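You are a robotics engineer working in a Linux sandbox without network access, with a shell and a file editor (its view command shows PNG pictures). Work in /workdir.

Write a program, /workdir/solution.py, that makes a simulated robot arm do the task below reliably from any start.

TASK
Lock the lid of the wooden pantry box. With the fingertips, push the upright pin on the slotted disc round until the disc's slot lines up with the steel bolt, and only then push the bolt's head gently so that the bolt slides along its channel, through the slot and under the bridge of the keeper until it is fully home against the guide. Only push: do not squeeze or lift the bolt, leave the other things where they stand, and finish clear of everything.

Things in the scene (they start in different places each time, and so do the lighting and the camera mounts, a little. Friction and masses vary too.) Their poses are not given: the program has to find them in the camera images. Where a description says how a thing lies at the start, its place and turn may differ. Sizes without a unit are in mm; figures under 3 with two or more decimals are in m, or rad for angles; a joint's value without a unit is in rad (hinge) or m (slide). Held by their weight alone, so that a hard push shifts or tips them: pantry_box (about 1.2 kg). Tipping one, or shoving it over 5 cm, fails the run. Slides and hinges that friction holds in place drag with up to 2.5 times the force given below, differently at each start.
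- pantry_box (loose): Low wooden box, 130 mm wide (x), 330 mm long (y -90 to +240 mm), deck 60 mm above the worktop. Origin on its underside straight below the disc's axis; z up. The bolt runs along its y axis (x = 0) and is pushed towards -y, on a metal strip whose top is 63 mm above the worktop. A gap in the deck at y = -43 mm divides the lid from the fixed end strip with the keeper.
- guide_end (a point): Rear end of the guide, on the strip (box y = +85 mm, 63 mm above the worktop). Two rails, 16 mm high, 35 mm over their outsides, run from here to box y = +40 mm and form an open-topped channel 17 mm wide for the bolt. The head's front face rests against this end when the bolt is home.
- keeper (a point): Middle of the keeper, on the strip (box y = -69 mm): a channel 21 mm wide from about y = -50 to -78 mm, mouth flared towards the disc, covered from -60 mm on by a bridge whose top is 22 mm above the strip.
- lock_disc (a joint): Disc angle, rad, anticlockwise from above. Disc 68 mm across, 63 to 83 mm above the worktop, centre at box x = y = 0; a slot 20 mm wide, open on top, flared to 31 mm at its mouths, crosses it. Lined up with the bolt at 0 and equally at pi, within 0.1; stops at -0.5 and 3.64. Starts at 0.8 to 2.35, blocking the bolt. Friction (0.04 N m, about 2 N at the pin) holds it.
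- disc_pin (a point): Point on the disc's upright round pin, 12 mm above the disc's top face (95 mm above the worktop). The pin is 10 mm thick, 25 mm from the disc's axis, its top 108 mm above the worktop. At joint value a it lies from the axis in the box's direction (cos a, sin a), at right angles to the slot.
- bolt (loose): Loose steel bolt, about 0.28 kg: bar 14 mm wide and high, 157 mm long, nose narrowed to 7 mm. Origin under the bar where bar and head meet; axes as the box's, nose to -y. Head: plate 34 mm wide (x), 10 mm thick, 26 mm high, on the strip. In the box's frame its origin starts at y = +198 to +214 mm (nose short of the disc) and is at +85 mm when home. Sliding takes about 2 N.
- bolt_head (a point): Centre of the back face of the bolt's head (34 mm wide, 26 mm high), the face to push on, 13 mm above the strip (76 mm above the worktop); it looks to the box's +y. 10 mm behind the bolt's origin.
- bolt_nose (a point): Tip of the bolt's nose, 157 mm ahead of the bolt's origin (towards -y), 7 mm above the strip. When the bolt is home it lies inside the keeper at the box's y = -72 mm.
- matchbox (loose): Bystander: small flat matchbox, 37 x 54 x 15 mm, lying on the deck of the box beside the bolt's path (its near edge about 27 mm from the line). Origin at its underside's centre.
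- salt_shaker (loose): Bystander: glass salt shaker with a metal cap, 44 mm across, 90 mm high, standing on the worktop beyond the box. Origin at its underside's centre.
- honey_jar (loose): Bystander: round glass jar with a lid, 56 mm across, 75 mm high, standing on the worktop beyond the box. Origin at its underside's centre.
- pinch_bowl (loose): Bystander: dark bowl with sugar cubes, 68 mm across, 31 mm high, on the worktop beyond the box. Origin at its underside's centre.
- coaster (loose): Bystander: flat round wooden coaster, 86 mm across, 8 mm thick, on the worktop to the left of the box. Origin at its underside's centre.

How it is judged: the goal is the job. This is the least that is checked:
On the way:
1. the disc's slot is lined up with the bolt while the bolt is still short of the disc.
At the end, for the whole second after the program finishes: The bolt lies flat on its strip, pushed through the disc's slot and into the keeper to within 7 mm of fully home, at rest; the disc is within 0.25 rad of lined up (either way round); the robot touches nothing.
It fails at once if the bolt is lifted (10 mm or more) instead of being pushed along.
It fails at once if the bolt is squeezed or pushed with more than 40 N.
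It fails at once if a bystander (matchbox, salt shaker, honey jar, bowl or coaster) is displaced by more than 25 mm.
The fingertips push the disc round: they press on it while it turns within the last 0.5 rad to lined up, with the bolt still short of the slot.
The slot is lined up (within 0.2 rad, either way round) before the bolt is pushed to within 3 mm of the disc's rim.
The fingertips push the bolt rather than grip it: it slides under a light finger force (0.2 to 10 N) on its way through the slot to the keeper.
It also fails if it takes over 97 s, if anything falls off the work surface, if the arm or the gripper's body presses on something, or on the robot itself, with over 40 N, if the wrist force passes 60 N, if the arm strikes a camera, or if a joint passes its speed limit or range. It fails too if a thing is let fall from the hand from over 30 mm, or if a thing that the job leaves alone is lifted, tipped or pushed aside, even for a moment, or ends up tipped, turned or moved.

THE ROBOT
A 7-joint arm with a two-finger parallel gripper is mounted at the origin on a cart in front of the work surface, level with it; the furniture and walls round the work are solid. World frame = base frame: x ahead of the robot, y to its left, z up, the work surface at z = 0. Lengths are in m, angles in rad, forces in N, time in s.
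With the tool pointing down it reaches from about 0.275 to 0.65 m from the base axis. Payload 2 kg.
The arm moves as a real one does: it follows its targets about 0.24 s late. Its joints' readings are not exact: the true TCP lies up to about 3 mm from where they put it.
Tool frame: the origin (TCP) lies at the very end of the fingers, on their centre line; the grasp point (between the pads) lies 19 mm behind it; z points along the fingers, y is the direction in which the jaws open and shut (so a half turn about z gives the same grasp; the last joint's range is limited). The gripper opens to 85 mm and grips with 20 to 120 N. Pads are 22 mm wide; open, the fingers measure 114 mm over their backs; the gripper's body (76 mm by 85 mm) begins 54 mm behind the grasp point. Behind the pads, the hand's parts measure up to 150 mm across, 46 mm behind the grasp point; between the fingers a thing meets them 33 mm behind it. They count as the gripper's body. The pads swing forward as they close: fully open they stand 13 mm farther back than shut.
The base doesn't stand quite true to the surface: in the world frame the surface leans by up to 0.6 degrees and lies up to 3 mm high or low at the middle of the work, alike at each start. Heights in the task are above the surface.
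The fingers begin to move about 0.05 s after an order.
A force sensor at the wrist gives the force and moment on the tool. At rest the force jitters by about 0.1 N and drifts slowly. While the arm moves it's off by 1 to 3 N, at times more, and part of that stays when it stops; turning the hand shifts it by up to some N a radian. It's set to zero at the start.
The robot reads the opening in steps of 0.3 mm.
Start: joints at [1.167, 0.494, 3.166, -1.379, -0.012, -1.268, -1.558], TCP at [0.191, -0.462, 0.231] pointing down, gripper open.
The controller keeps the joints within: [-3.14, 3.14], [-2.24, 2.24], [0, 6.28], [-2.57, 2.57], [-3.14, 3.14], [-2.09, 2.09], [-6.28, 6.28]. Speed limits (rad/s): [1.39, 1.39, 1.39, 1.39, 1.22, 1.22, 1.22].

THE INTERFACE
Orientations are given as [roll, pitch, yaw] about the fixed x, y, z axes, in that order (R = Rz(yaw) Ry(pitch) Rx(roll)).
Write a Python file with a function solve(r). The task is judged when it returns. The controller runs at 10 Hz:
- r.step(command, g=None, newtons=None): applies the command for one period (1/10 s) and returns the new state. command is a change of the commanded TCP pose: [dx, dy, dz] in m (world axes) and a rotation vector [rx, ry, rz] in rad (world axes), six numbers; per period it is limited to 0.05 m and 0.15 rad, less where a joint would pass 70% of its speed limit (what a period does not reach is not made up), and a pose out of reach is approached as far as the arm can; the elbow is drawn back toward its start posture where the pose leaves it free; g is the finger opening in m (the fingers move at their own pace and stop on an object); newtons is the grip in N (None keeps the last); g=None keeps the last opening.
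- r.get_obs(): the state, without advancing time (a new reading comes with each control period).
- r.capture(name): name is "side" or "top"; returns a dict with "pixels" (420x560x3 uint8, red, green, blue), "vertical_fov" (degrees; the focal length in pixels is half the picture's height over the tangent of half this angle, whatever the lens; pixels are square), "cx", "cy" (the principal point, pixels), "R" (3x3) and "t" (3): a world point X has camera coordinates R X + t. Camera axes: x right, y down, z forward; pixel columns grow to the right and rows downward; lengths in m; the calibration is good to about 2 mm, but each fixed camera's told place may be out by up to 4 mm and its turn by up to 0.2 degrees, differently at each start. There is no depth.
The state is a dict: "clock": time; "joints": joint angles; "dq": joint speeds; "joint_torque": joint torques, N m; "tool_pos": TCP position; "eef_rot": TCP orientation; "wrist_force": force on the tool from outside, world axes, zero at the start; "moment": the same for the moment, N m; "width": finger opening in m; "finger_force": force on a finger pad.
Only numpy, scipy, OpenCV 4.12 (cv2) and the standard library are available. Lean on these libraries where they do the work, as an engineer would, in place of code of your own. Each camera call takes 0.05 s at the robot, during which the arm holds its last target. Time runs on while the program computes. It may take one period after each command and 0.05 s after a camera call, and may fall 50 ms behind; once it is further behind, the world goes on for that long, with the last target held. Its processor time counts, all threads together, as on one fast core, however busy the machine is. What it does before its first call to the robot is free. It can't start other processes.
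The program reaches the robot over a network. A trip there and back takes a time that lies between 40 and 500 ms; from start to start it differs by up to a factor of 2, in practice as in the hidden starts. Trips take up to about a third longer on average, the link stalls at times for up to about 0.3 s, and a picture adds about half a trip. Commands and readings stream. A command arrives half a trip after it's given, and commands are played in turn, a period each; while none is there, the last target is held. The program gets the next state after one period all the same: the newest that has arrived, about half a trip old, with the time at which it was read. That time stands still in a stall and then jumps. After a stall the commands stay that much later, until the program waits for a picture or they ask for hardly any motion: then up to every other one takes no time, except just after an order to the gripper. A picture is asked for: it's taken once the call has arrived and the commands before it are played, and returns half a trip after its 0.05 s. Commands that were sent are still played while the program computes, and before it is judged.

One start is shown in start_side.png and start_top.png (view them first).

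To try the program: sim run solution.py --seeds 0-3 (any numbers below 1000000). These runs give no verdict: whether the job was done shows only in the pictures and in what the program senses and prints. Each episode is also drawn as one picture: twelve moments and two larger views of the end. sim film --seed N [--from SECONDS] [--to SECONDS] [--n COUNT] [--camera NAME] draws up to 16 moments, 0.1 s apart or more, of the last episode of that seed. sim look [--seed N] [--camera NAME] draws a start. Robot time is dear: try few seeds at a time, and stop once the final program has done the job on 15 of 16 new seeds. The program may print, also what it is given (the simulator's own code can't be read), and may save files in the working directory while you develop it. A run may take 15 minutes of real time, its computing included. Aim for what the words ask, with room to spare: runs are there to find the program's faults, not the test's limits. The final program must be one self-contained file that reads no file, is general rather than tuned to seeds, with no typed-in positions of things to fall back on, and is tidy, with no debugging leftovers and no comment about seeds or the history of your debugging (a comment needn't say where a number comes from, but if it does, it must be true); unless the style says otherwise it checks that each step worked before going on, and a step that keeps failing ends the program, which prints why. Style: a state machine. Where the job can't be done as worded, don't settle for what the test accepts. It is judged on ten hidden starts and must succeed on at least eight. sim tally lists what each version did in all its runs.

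View /workdir/start_side.png

View /workdir/start_top.png

```bash
cd /workdir; ls -la; sim --help; python3 -c "import cv2,scipy,numpy;print(cv2.__version__,scipy.__version__,numpy.__version__)"; nproc
```

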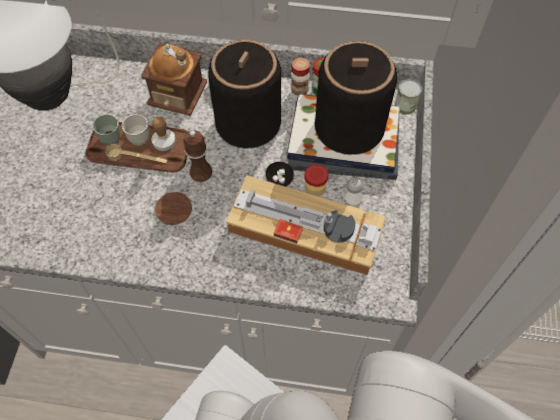

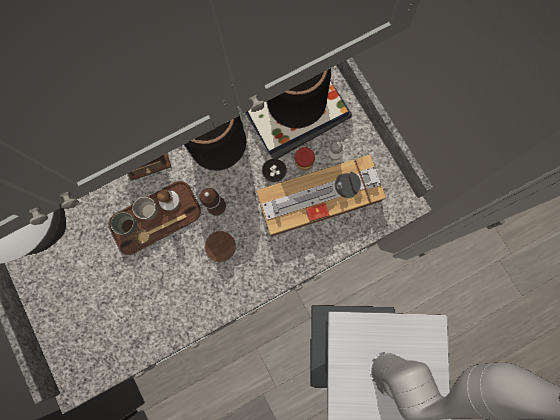

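```text
total 672
drwxr-xr-x  3 agent agent   4096 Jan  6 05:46 .
drwxr-xr-x 23 root  root    4096 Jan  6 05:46 ..
drwxr-xr-x  2 agent agent   4096 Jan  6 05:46 pics
-rw-r--r--  1 agent agent 310167 Jan  1  1970 start_side.png
-rw-r--r--  1 agent agent 361931 Jan  1  1970 start_top.png
usage: sim [-h] {run,look,film,tally} ...

positional arguments:
  {run,look,film,tally}

options:
  -h, --help            show this help message and exit
4.12.0 1.16.1 2.3.5
4
```

```bash
cd /workdir; sim run --help; sim look --help; sim film --help; ls pics; mkdir -p data
cat > grab.py <<'E'
import numpy as np, pickle, time, os
def solve(r):
    o=r.get_obs(); print(o)
    d={'obs':o}
    for n in ('side','top'):
        d[n]=r.capture(n); d[n+'2']=r.capture(n)
        print(n,{k:v for k,v in d[n].items() if k!='pixels'}, r.get_obs()['clock'])
    k=int(abs(d['top']['t'][0]+d['side']['t'][1])*1e7)
    print('key',k)
    pickle.dump(d,open(f'/workdir/data/g_{k}.pkl','wb'))
E
sim run grab.py --seeds 0-1
```

```text
usage: sim run [-h] [--seeds SEEDS] [--film] program

positional arguments:
  program

options:
  -h, --help     show this help message and exit
  --seeds SEEDS
  --film
usage: sim look [-h] [--seed SEED] [--camera CAMERA]

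options:
  -h, --help       show this help message and exit
  --seed SEED
  --camera CAMERA
usage: sim film [-h] [--seed SEED] [--from START] [--to STOP] [--n N]
                [--camera CAMERA]

options:
  -h, --help       show this help message and exit
  --seed SEED
  --from START
  --to STOP
  --n N
  --camera CAMERA
seed 0: ran (3.78 s)
  peaks (forces smoothed over 0.04 s; joint_speed as a share of its limit): {'wrist_N': 0.02, 'joint_speed': 0.0}
  printed:
    {'clock': 0.0, 'joints': array([ 1.16669409,  0.49449874,  3.16591165, -1.37899621, -0.01210145,
           -1.26831451, -1.55808862]), 'dq': array([-0.00298072, -0.00125137, -0.00249115, -0.00038913,  0.00103329,
            0.00469194,  0.00026129]), 'joint_torque': array([ 3.87064115e-02, -1.81672212e+01, -7.61111605e-02,  8.51388971e+00,
           -2.13188920e-03,  3.62189764e-02,  2.83913208e-02]), 'tool_pos': array([ 0.1909128 , -0.46208675,  0.23129711]), 'eef_rot': array([-3.14158065e+00,  7.23368561e-05, -1.17899898e+00]), 'wrist_force': array([0., 0., 0.]), 'moment': array([-0.00284448, -0.00183991, -0.00427855]), 'finger_force': 0.0, 'width': 0.08544900000000001}
    side {'vertical_fov': 37.898623793043626, 'cx': 274.88962524115846, 'cy': 206.2611023380311, 'R': array([[ 0.59085124, -0.80675185, -0.00680164],
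           [-0.70246105, -0.51028754, -0.4961402 ],
           [ 0.39679123,  0.29792294, -0.86821578]]), 't': array([-0.04748715,  0.46623486,  1.14230249])} 1.0417
    top {'vertical_fov': 45.62200592490105, 'cx': 284.73575086534083, 'cy': 206.40678333502427, 'R': array([[-0.00291679, -0.99998723,  0.0041272 ],
           [-0.97639073,  0.00195647, -0.21600305],
           [ 0.21599222, -0.0046598 , -0.97638396]]), 't': array([0.27984997, 0.44843406, 1.30041202])} 2.3
    key 7460848
seed 1: ran (3.88 s)
  peaks (forces smoothed over 0.04 s; joint_speed as a share of its limit): {'wrist_N': 0.02, 'joint_speed': 0.0}
  printed:
    {'clock': 0.0, 'joints': array([ 1.16670137,  0.49450541,  3.16590149, -1.37900346, -0.0120994 ,
           -1.26829525, -1.55810301]), 'dq': array([-0.00256874, -0.00020507,  0.002884  ,  0.00204816,  0.00138694,
            0.00255341,  0.00106844]), 'joint_torque': array([  0.04287277, -18.13621954,  -0.06120753,   8.55079371,
             0.02548399,   0.04812578,   0.02790592]), 'tool_pos': array([ 0.1909142 , -0.46208921,  0.23129162]), 'eef_rot': array([-3.14157806e+00,  6.70839195e-05, -1.17901119e+00]), 'wrist_force': array([0., 0., 0.]), 'moment': array([ 0.00422212, -0.00966001,  0.00285801]), 'finger_force': 0.0, 'width': 0.08544900000000001}
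    side {'vertical_fov': 37.898623793043626, 'cx': 274.88962524115846, 'cy': 206.2611023380311, 'R': array([[ 0.60102207, -0.79923154,  0.00118915],
           [-0.70450188, -0.53048682, -0.47144547],
           [ 0.37742492,  0.28251138, -0.88189441]]), 't': array([-0.06148522,  0.45891529,  1.16722806])} 1.05
    top {'vertical_fov': 45.62200592490105, 'cx': 284.73575086534083, 'cy': 206.40678333502427, 'R': array([[-0.01909214, -0.99979084,  0.00733319],
           [-0.9812379 ,  0.01732943, -0.19202053],
           [ 0.19185328, -0.01086168, -0.98136351]]), 't': array([0.26658127, 0.41394472, 1.30943149])} 2.35
    key 7254965
2 run
```

```bash
cd /workdir; for s in 0 1 2 3 4 5 6 7; do sim look --seed $s; done; ls -la pics; python3 -c "
import cv2,glob
for f in glob.glob('pics/*'): print(f,cv2.imread(f).shape)"
```

```text
picture: /workdir/pics/look_1.png
picture: /workdir/pics/look_2.png
picture: /workdir/pics/look_3.png
picture: /workdir/pics/look_4.png
picture: /workdir/pics/look_5.png
picture: /workdir/pics/look_6.png
picture: /workdir/pics/look_7.png
picture: /workdir/pics/look_8.png
total 2508
drwxr-xr-x 2 agent agent   4096 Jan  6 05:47 .
drwxr-xr-x 4 agent agent   4096 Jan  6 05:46 ..
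-rw-r--r-- 1 agent agent 311563 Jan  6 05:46 look_1.png
-rw-r--r-- 1 agent agent 313075 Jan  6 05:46 look_2.png
-rw-r--r-- 1 agent agent 318817 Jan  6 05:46 look_3.png
-rw-r--r-- 1 agent agent 316319 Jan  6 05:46 look_4.png
-rw-r--r-- 1 agent agent 311014 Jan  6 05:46 look_5.png
-rw-r--r-- 1 agent agent 333484 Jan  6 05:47 look_6.png
-rw-r--r-- 1 agent agent 321011 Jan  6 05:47 look_7.png
-rw-r--r-- 1 agent agent 319198 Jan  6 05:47 look_8.png
pics/look_5.png (420, 560, 3)
pics/look_8.png (420, 560, 3)
pics/look_4.png (420, 560, 3)
pics/look_3.png (420, 560, 3)
pics/look_6.png (420, 560, 3)
pics/look_7.png (420, 560, 3)
pics/look_1.png (420, 560, 3)
pics/look_2.png (420, 560, 3)
```

```bash
cd /workdir; for s in 0 1 2 3 4 5 6 7; do sim look --seed $s --camera top; done; python3 -c "
import cv2,numpy as np
a=[cv2.imread(f'pics/look_{i}.png') for i in range(1,17)]
cv2.imwrite('m1.png',np.vstack([np.hstack(a[i:i+3]) for i in (0,3,6,9,12)]))
import pickle
d=pickle.load(open('data/g_7460848.pkl','rb'))
s=d['side']['pixels'][150:300,210:410,::-1];t=d['top']['pixels'][120:270,230:430,::-1]
cv2.imwrite('m2.png',cv2.resize(np.vstack([s,t]),None,fx=5,fy=5,interpolation=cv2.INTER_CUBIC))
for n in ('side','top'):
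  c=d[n];print(-c['R'].T@c['t'], np.std(c['pixels'].astype(float)-d[n+'2']['pixels']))
"
```

View /workdir/m1.png

View /workdir/m2.png

```text
picture: /workdir/pics/look_9.png
picture: /workdir/pics/look_10.png
picture: /workdir/pics/look_11.png
picture: /workdir/pics/look_12.png
picture: /workdir/pics/look_13.png
picture: /workdir/pics/look_14.png
picture: /workdir/pics/look_15.png
picture: /workdir/pics/look_16.png
[-0.09768594 -0.14071463  1.22275992] 0.5795534041433277
[0.15778424 0.28502871 1.36540957] 0.8644955142557844
```

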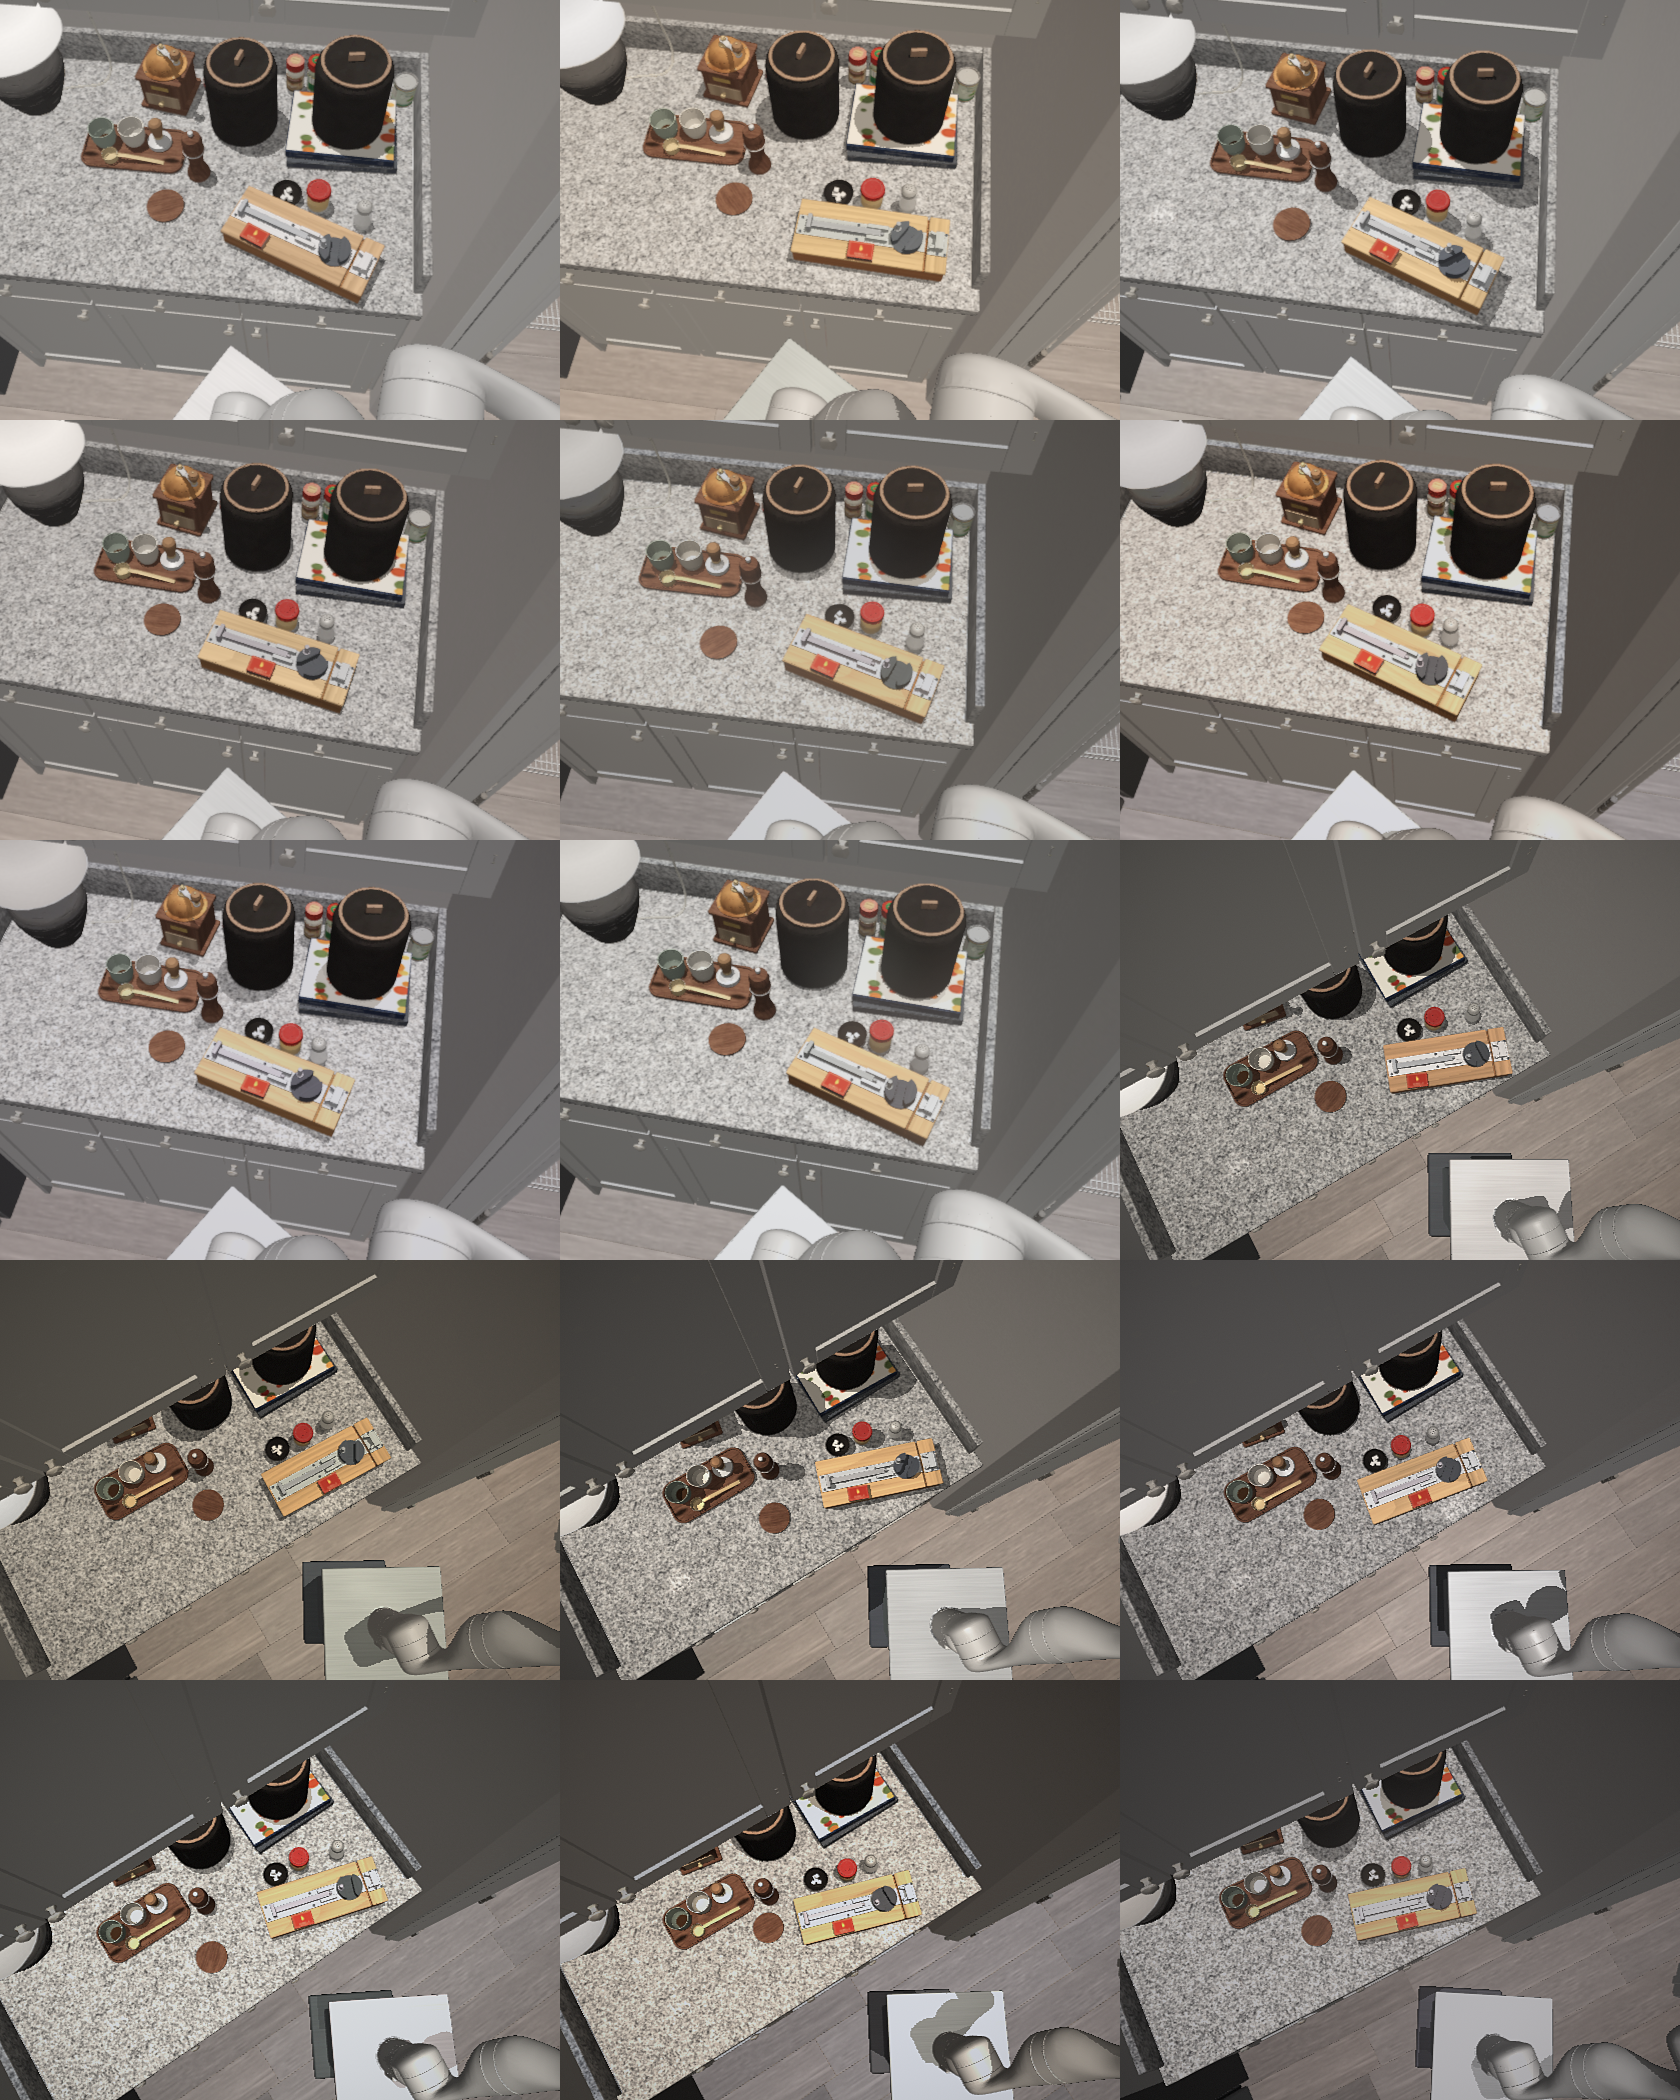

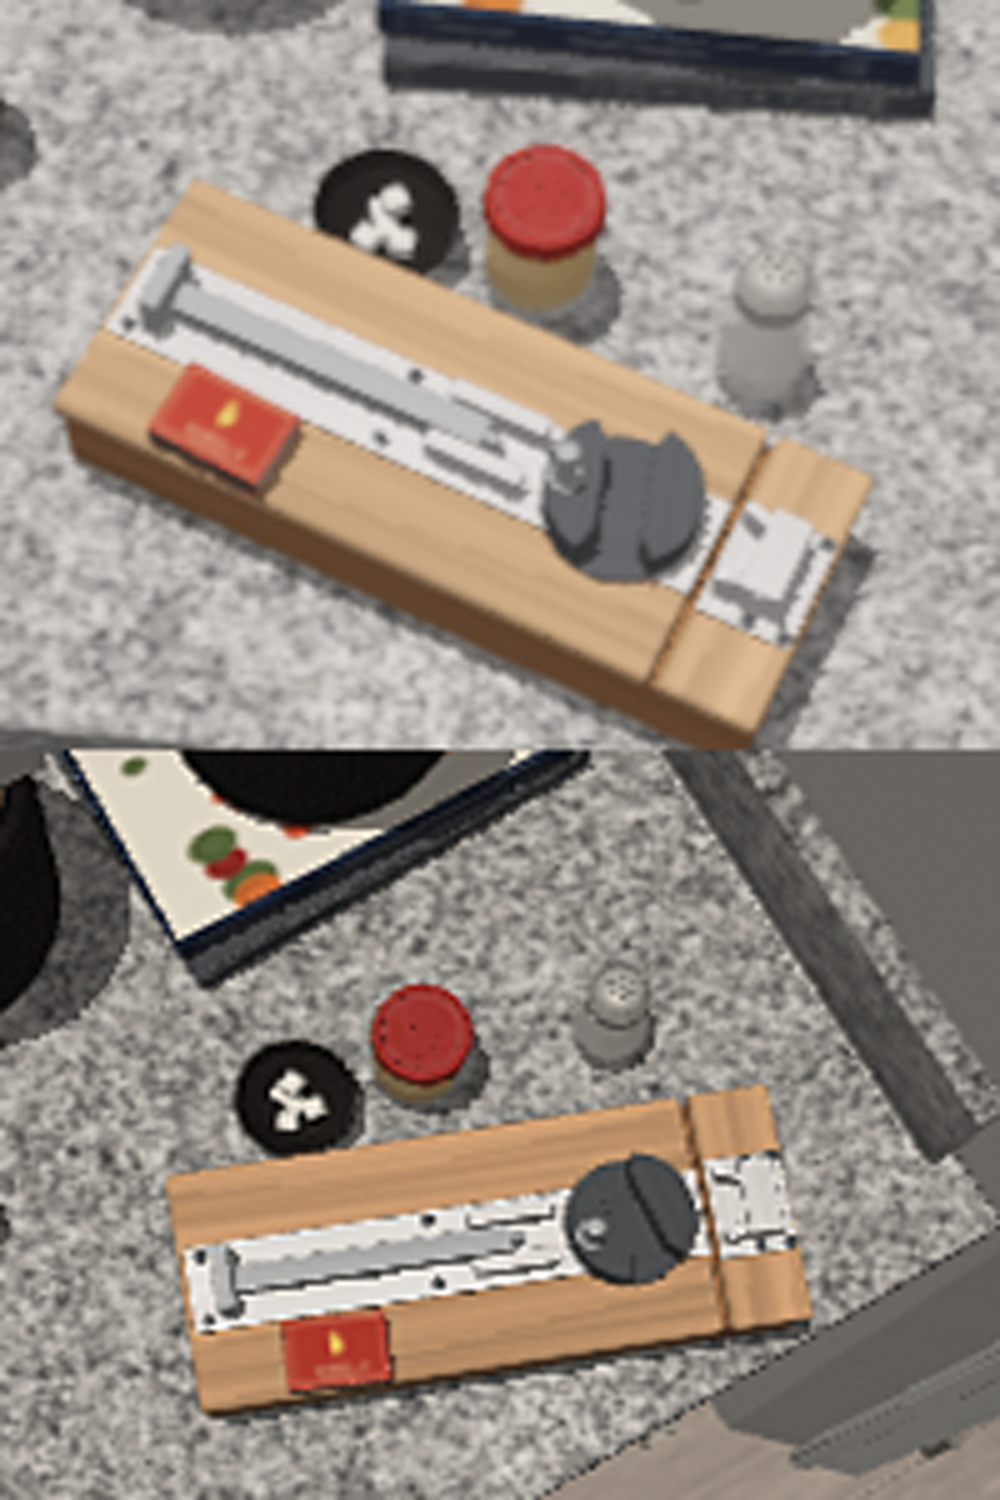

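```bash
cd /workdir; cat > dev.py <<'E'
import cv2,numpy as np,pickle,glob,subprocess,os
def K(c):
    f=210/np.tan(np.radians(c['vertical_fov'])/2); return np.array([[f,0,c['cx']],[0,f,c['cy']],[0,0,1]])
def back(c,uv,z):
    uv=np.atleast_2d(uv).astype(float); C=-c['R'].T@c['t']; d=np.c_[uv,np.ones(len(uv))]@np.linalg.inv(K(c)).T@c['R']
    return C+d*((z-C[2])/d[:,2])[:,None]
ref=pickle.load(open('data/g_7460848.pkl','rb'))
def calib(img,n):
    c=ref[n]; s=cv2.SIFT_create(contrastThreshold=0.02)
    k1,d1=s.detectAndCompute(c['pixels'],None);k2,d2=s.detectAndCompute(img,None)
    m=[a for a,b in cv2.BFMatcher().knnMatch(d1,d2,2) if a.distance<.75*b.distance]
    X=back(c,[k1[a.queryIdx].pt for a in m],0);u=np.array([k2[a.trainIdx].pt for a in m])
    ok,rv,t,inl=cv2.solvePnPRansac(X,u,K(c),None,cv2.Rodrigues(c['R'])[0],c['t'].copy().reshape(3,1),True,500,0.7)
    return dict(c,pixels=img,R=cv2.Rodrigues(rv)[0],t=t.ravel()),len(inl)
def look(seed):
    f=f'data/l_{seed}.pkl'
    if not os.path.exists(f):
        d={}
        for n in ('side','top'):
            p=subprocess.run(['sim','look','--seed',str(seed),'--camera',n],capture_output=True,text=True).stdout.split()[-1]
            d[n],k=calib(cv2.imread(p)[:,:,::-1].copy(),n)
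        pickle.dump(d,open(f,'wb'))
    return pickle.load(open(f,'rb'))
E
time python3 -c "
from dev import *
for s in range(24): d=look(s)
g=pickle.load(open('data/g_7254965.pkl','rb'));d=look(1)
for n in ('side','top'): print(-g[n]['R'].T@g[n]['t'],-d[n]['R'].T@d[n]['t'], back(g[n],[330,220],.06),back(d[n],[330,220],.06))
t=ref['top'];s=ref['side']
print('counter front right',back(t,[429,212],0),back(s,[418,317],0))
print('front',back(t,[200,340],0),'backright',back(t,[345,70],0))
print('disc',back(t,[356.5,214],.083),back(s,[335,249],.083),'head',back(t,[275,226],.089),back(s,[243,205],.089))
cv2.imwrite('m1.png',cv2.resize(np.vstack([s['pixels'],t['pixels']])[:,:,::-1],None,fx=2,fy=2,interpolation=cv2.INTER_CUBIC))
"
```

View /workdir/m1.png

```text
[-0.08028029 -0.13544762  1.24579855] [-0.05306906 -0.11484701  1.26303796] [[0.47217692 0.12843086 0.06      ]] [[0.47048083 0.13545564 0.06      ]]
[0.16004912 0.27357471 1.36255927] [0.16559957 0.27257566 1.36522628] [[0.37593712 0.14010391 0.06      ]] [[0.38134318 0.13526199 0.06      ]]
counter front right [[ 0.44300278 -0.12498913  0.        ]] [[ 0.42200052 -0.11934311  0.        ]]
front [[0.09873366 0.50348035 0.        ]] backright [[0.87615215 0.0975537  0.        ]]
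disc [[0.42069635 0.09070772 0.083     ]] [[0.41416515 0.09010141 0.083     ]] head [[0.38811466 0.30435802 0.089     ]] [[0.38289031 0.30533682 0.089     ]]

real	1m56.604s
user	0m25.352s
sys	0m1.328s
```

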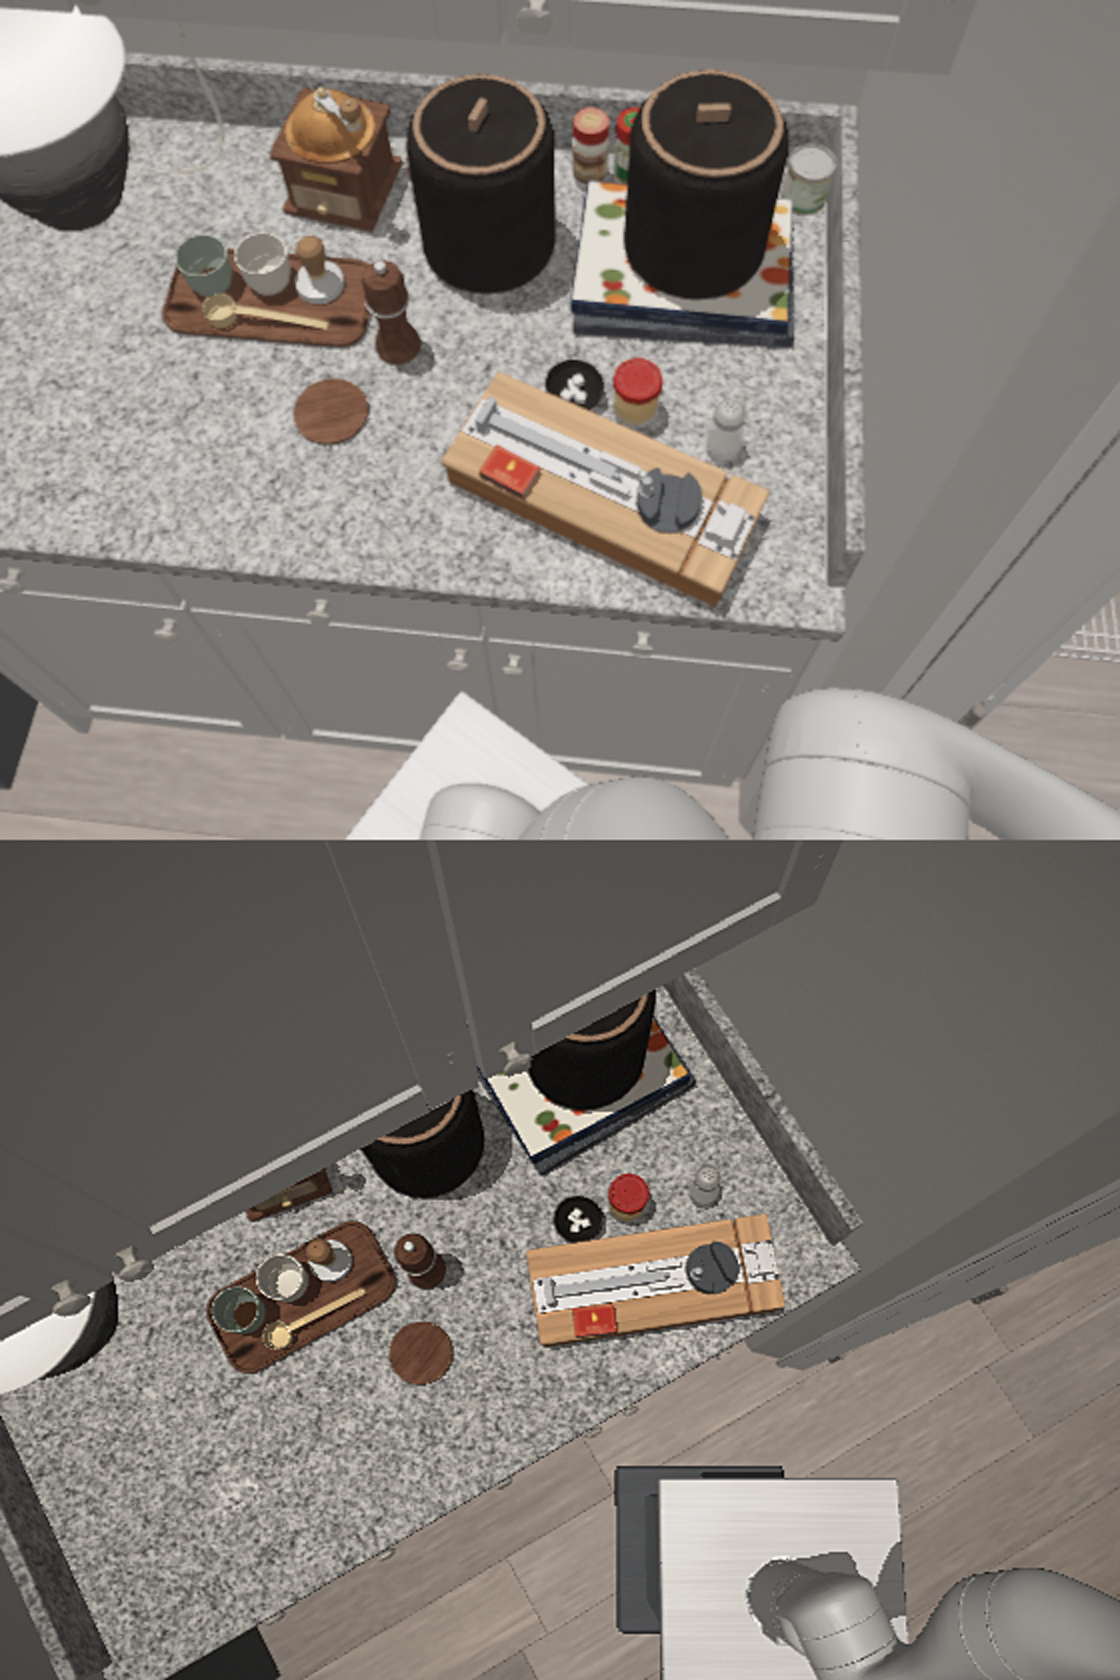

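```bash
cd /workdir; python3 -c "
from dev import *
t=ref['top'];s=ref['side']
def enh(im):
    g=cv2.cvtColor(im,cv2.COLOR_RGB2GRAY).astype(float); return np.clip((g-50)*2.8,0,255).astype(np.uint8)
a=cv2.resize(enh(s['pixels'])[20:420,340:560],None,fx=4,fy=4,interpolation=cv2.INTER_CUBIC)
b=cv2.resize(enh(t['pixels'])[20:420,340:560],None,fx=4,fy=4,interpolation=cv2.INTER_CUBIC)
cv2.imwrite('m1.png',np.hstack([a,b]))
"
```

View /workdir/m1.png

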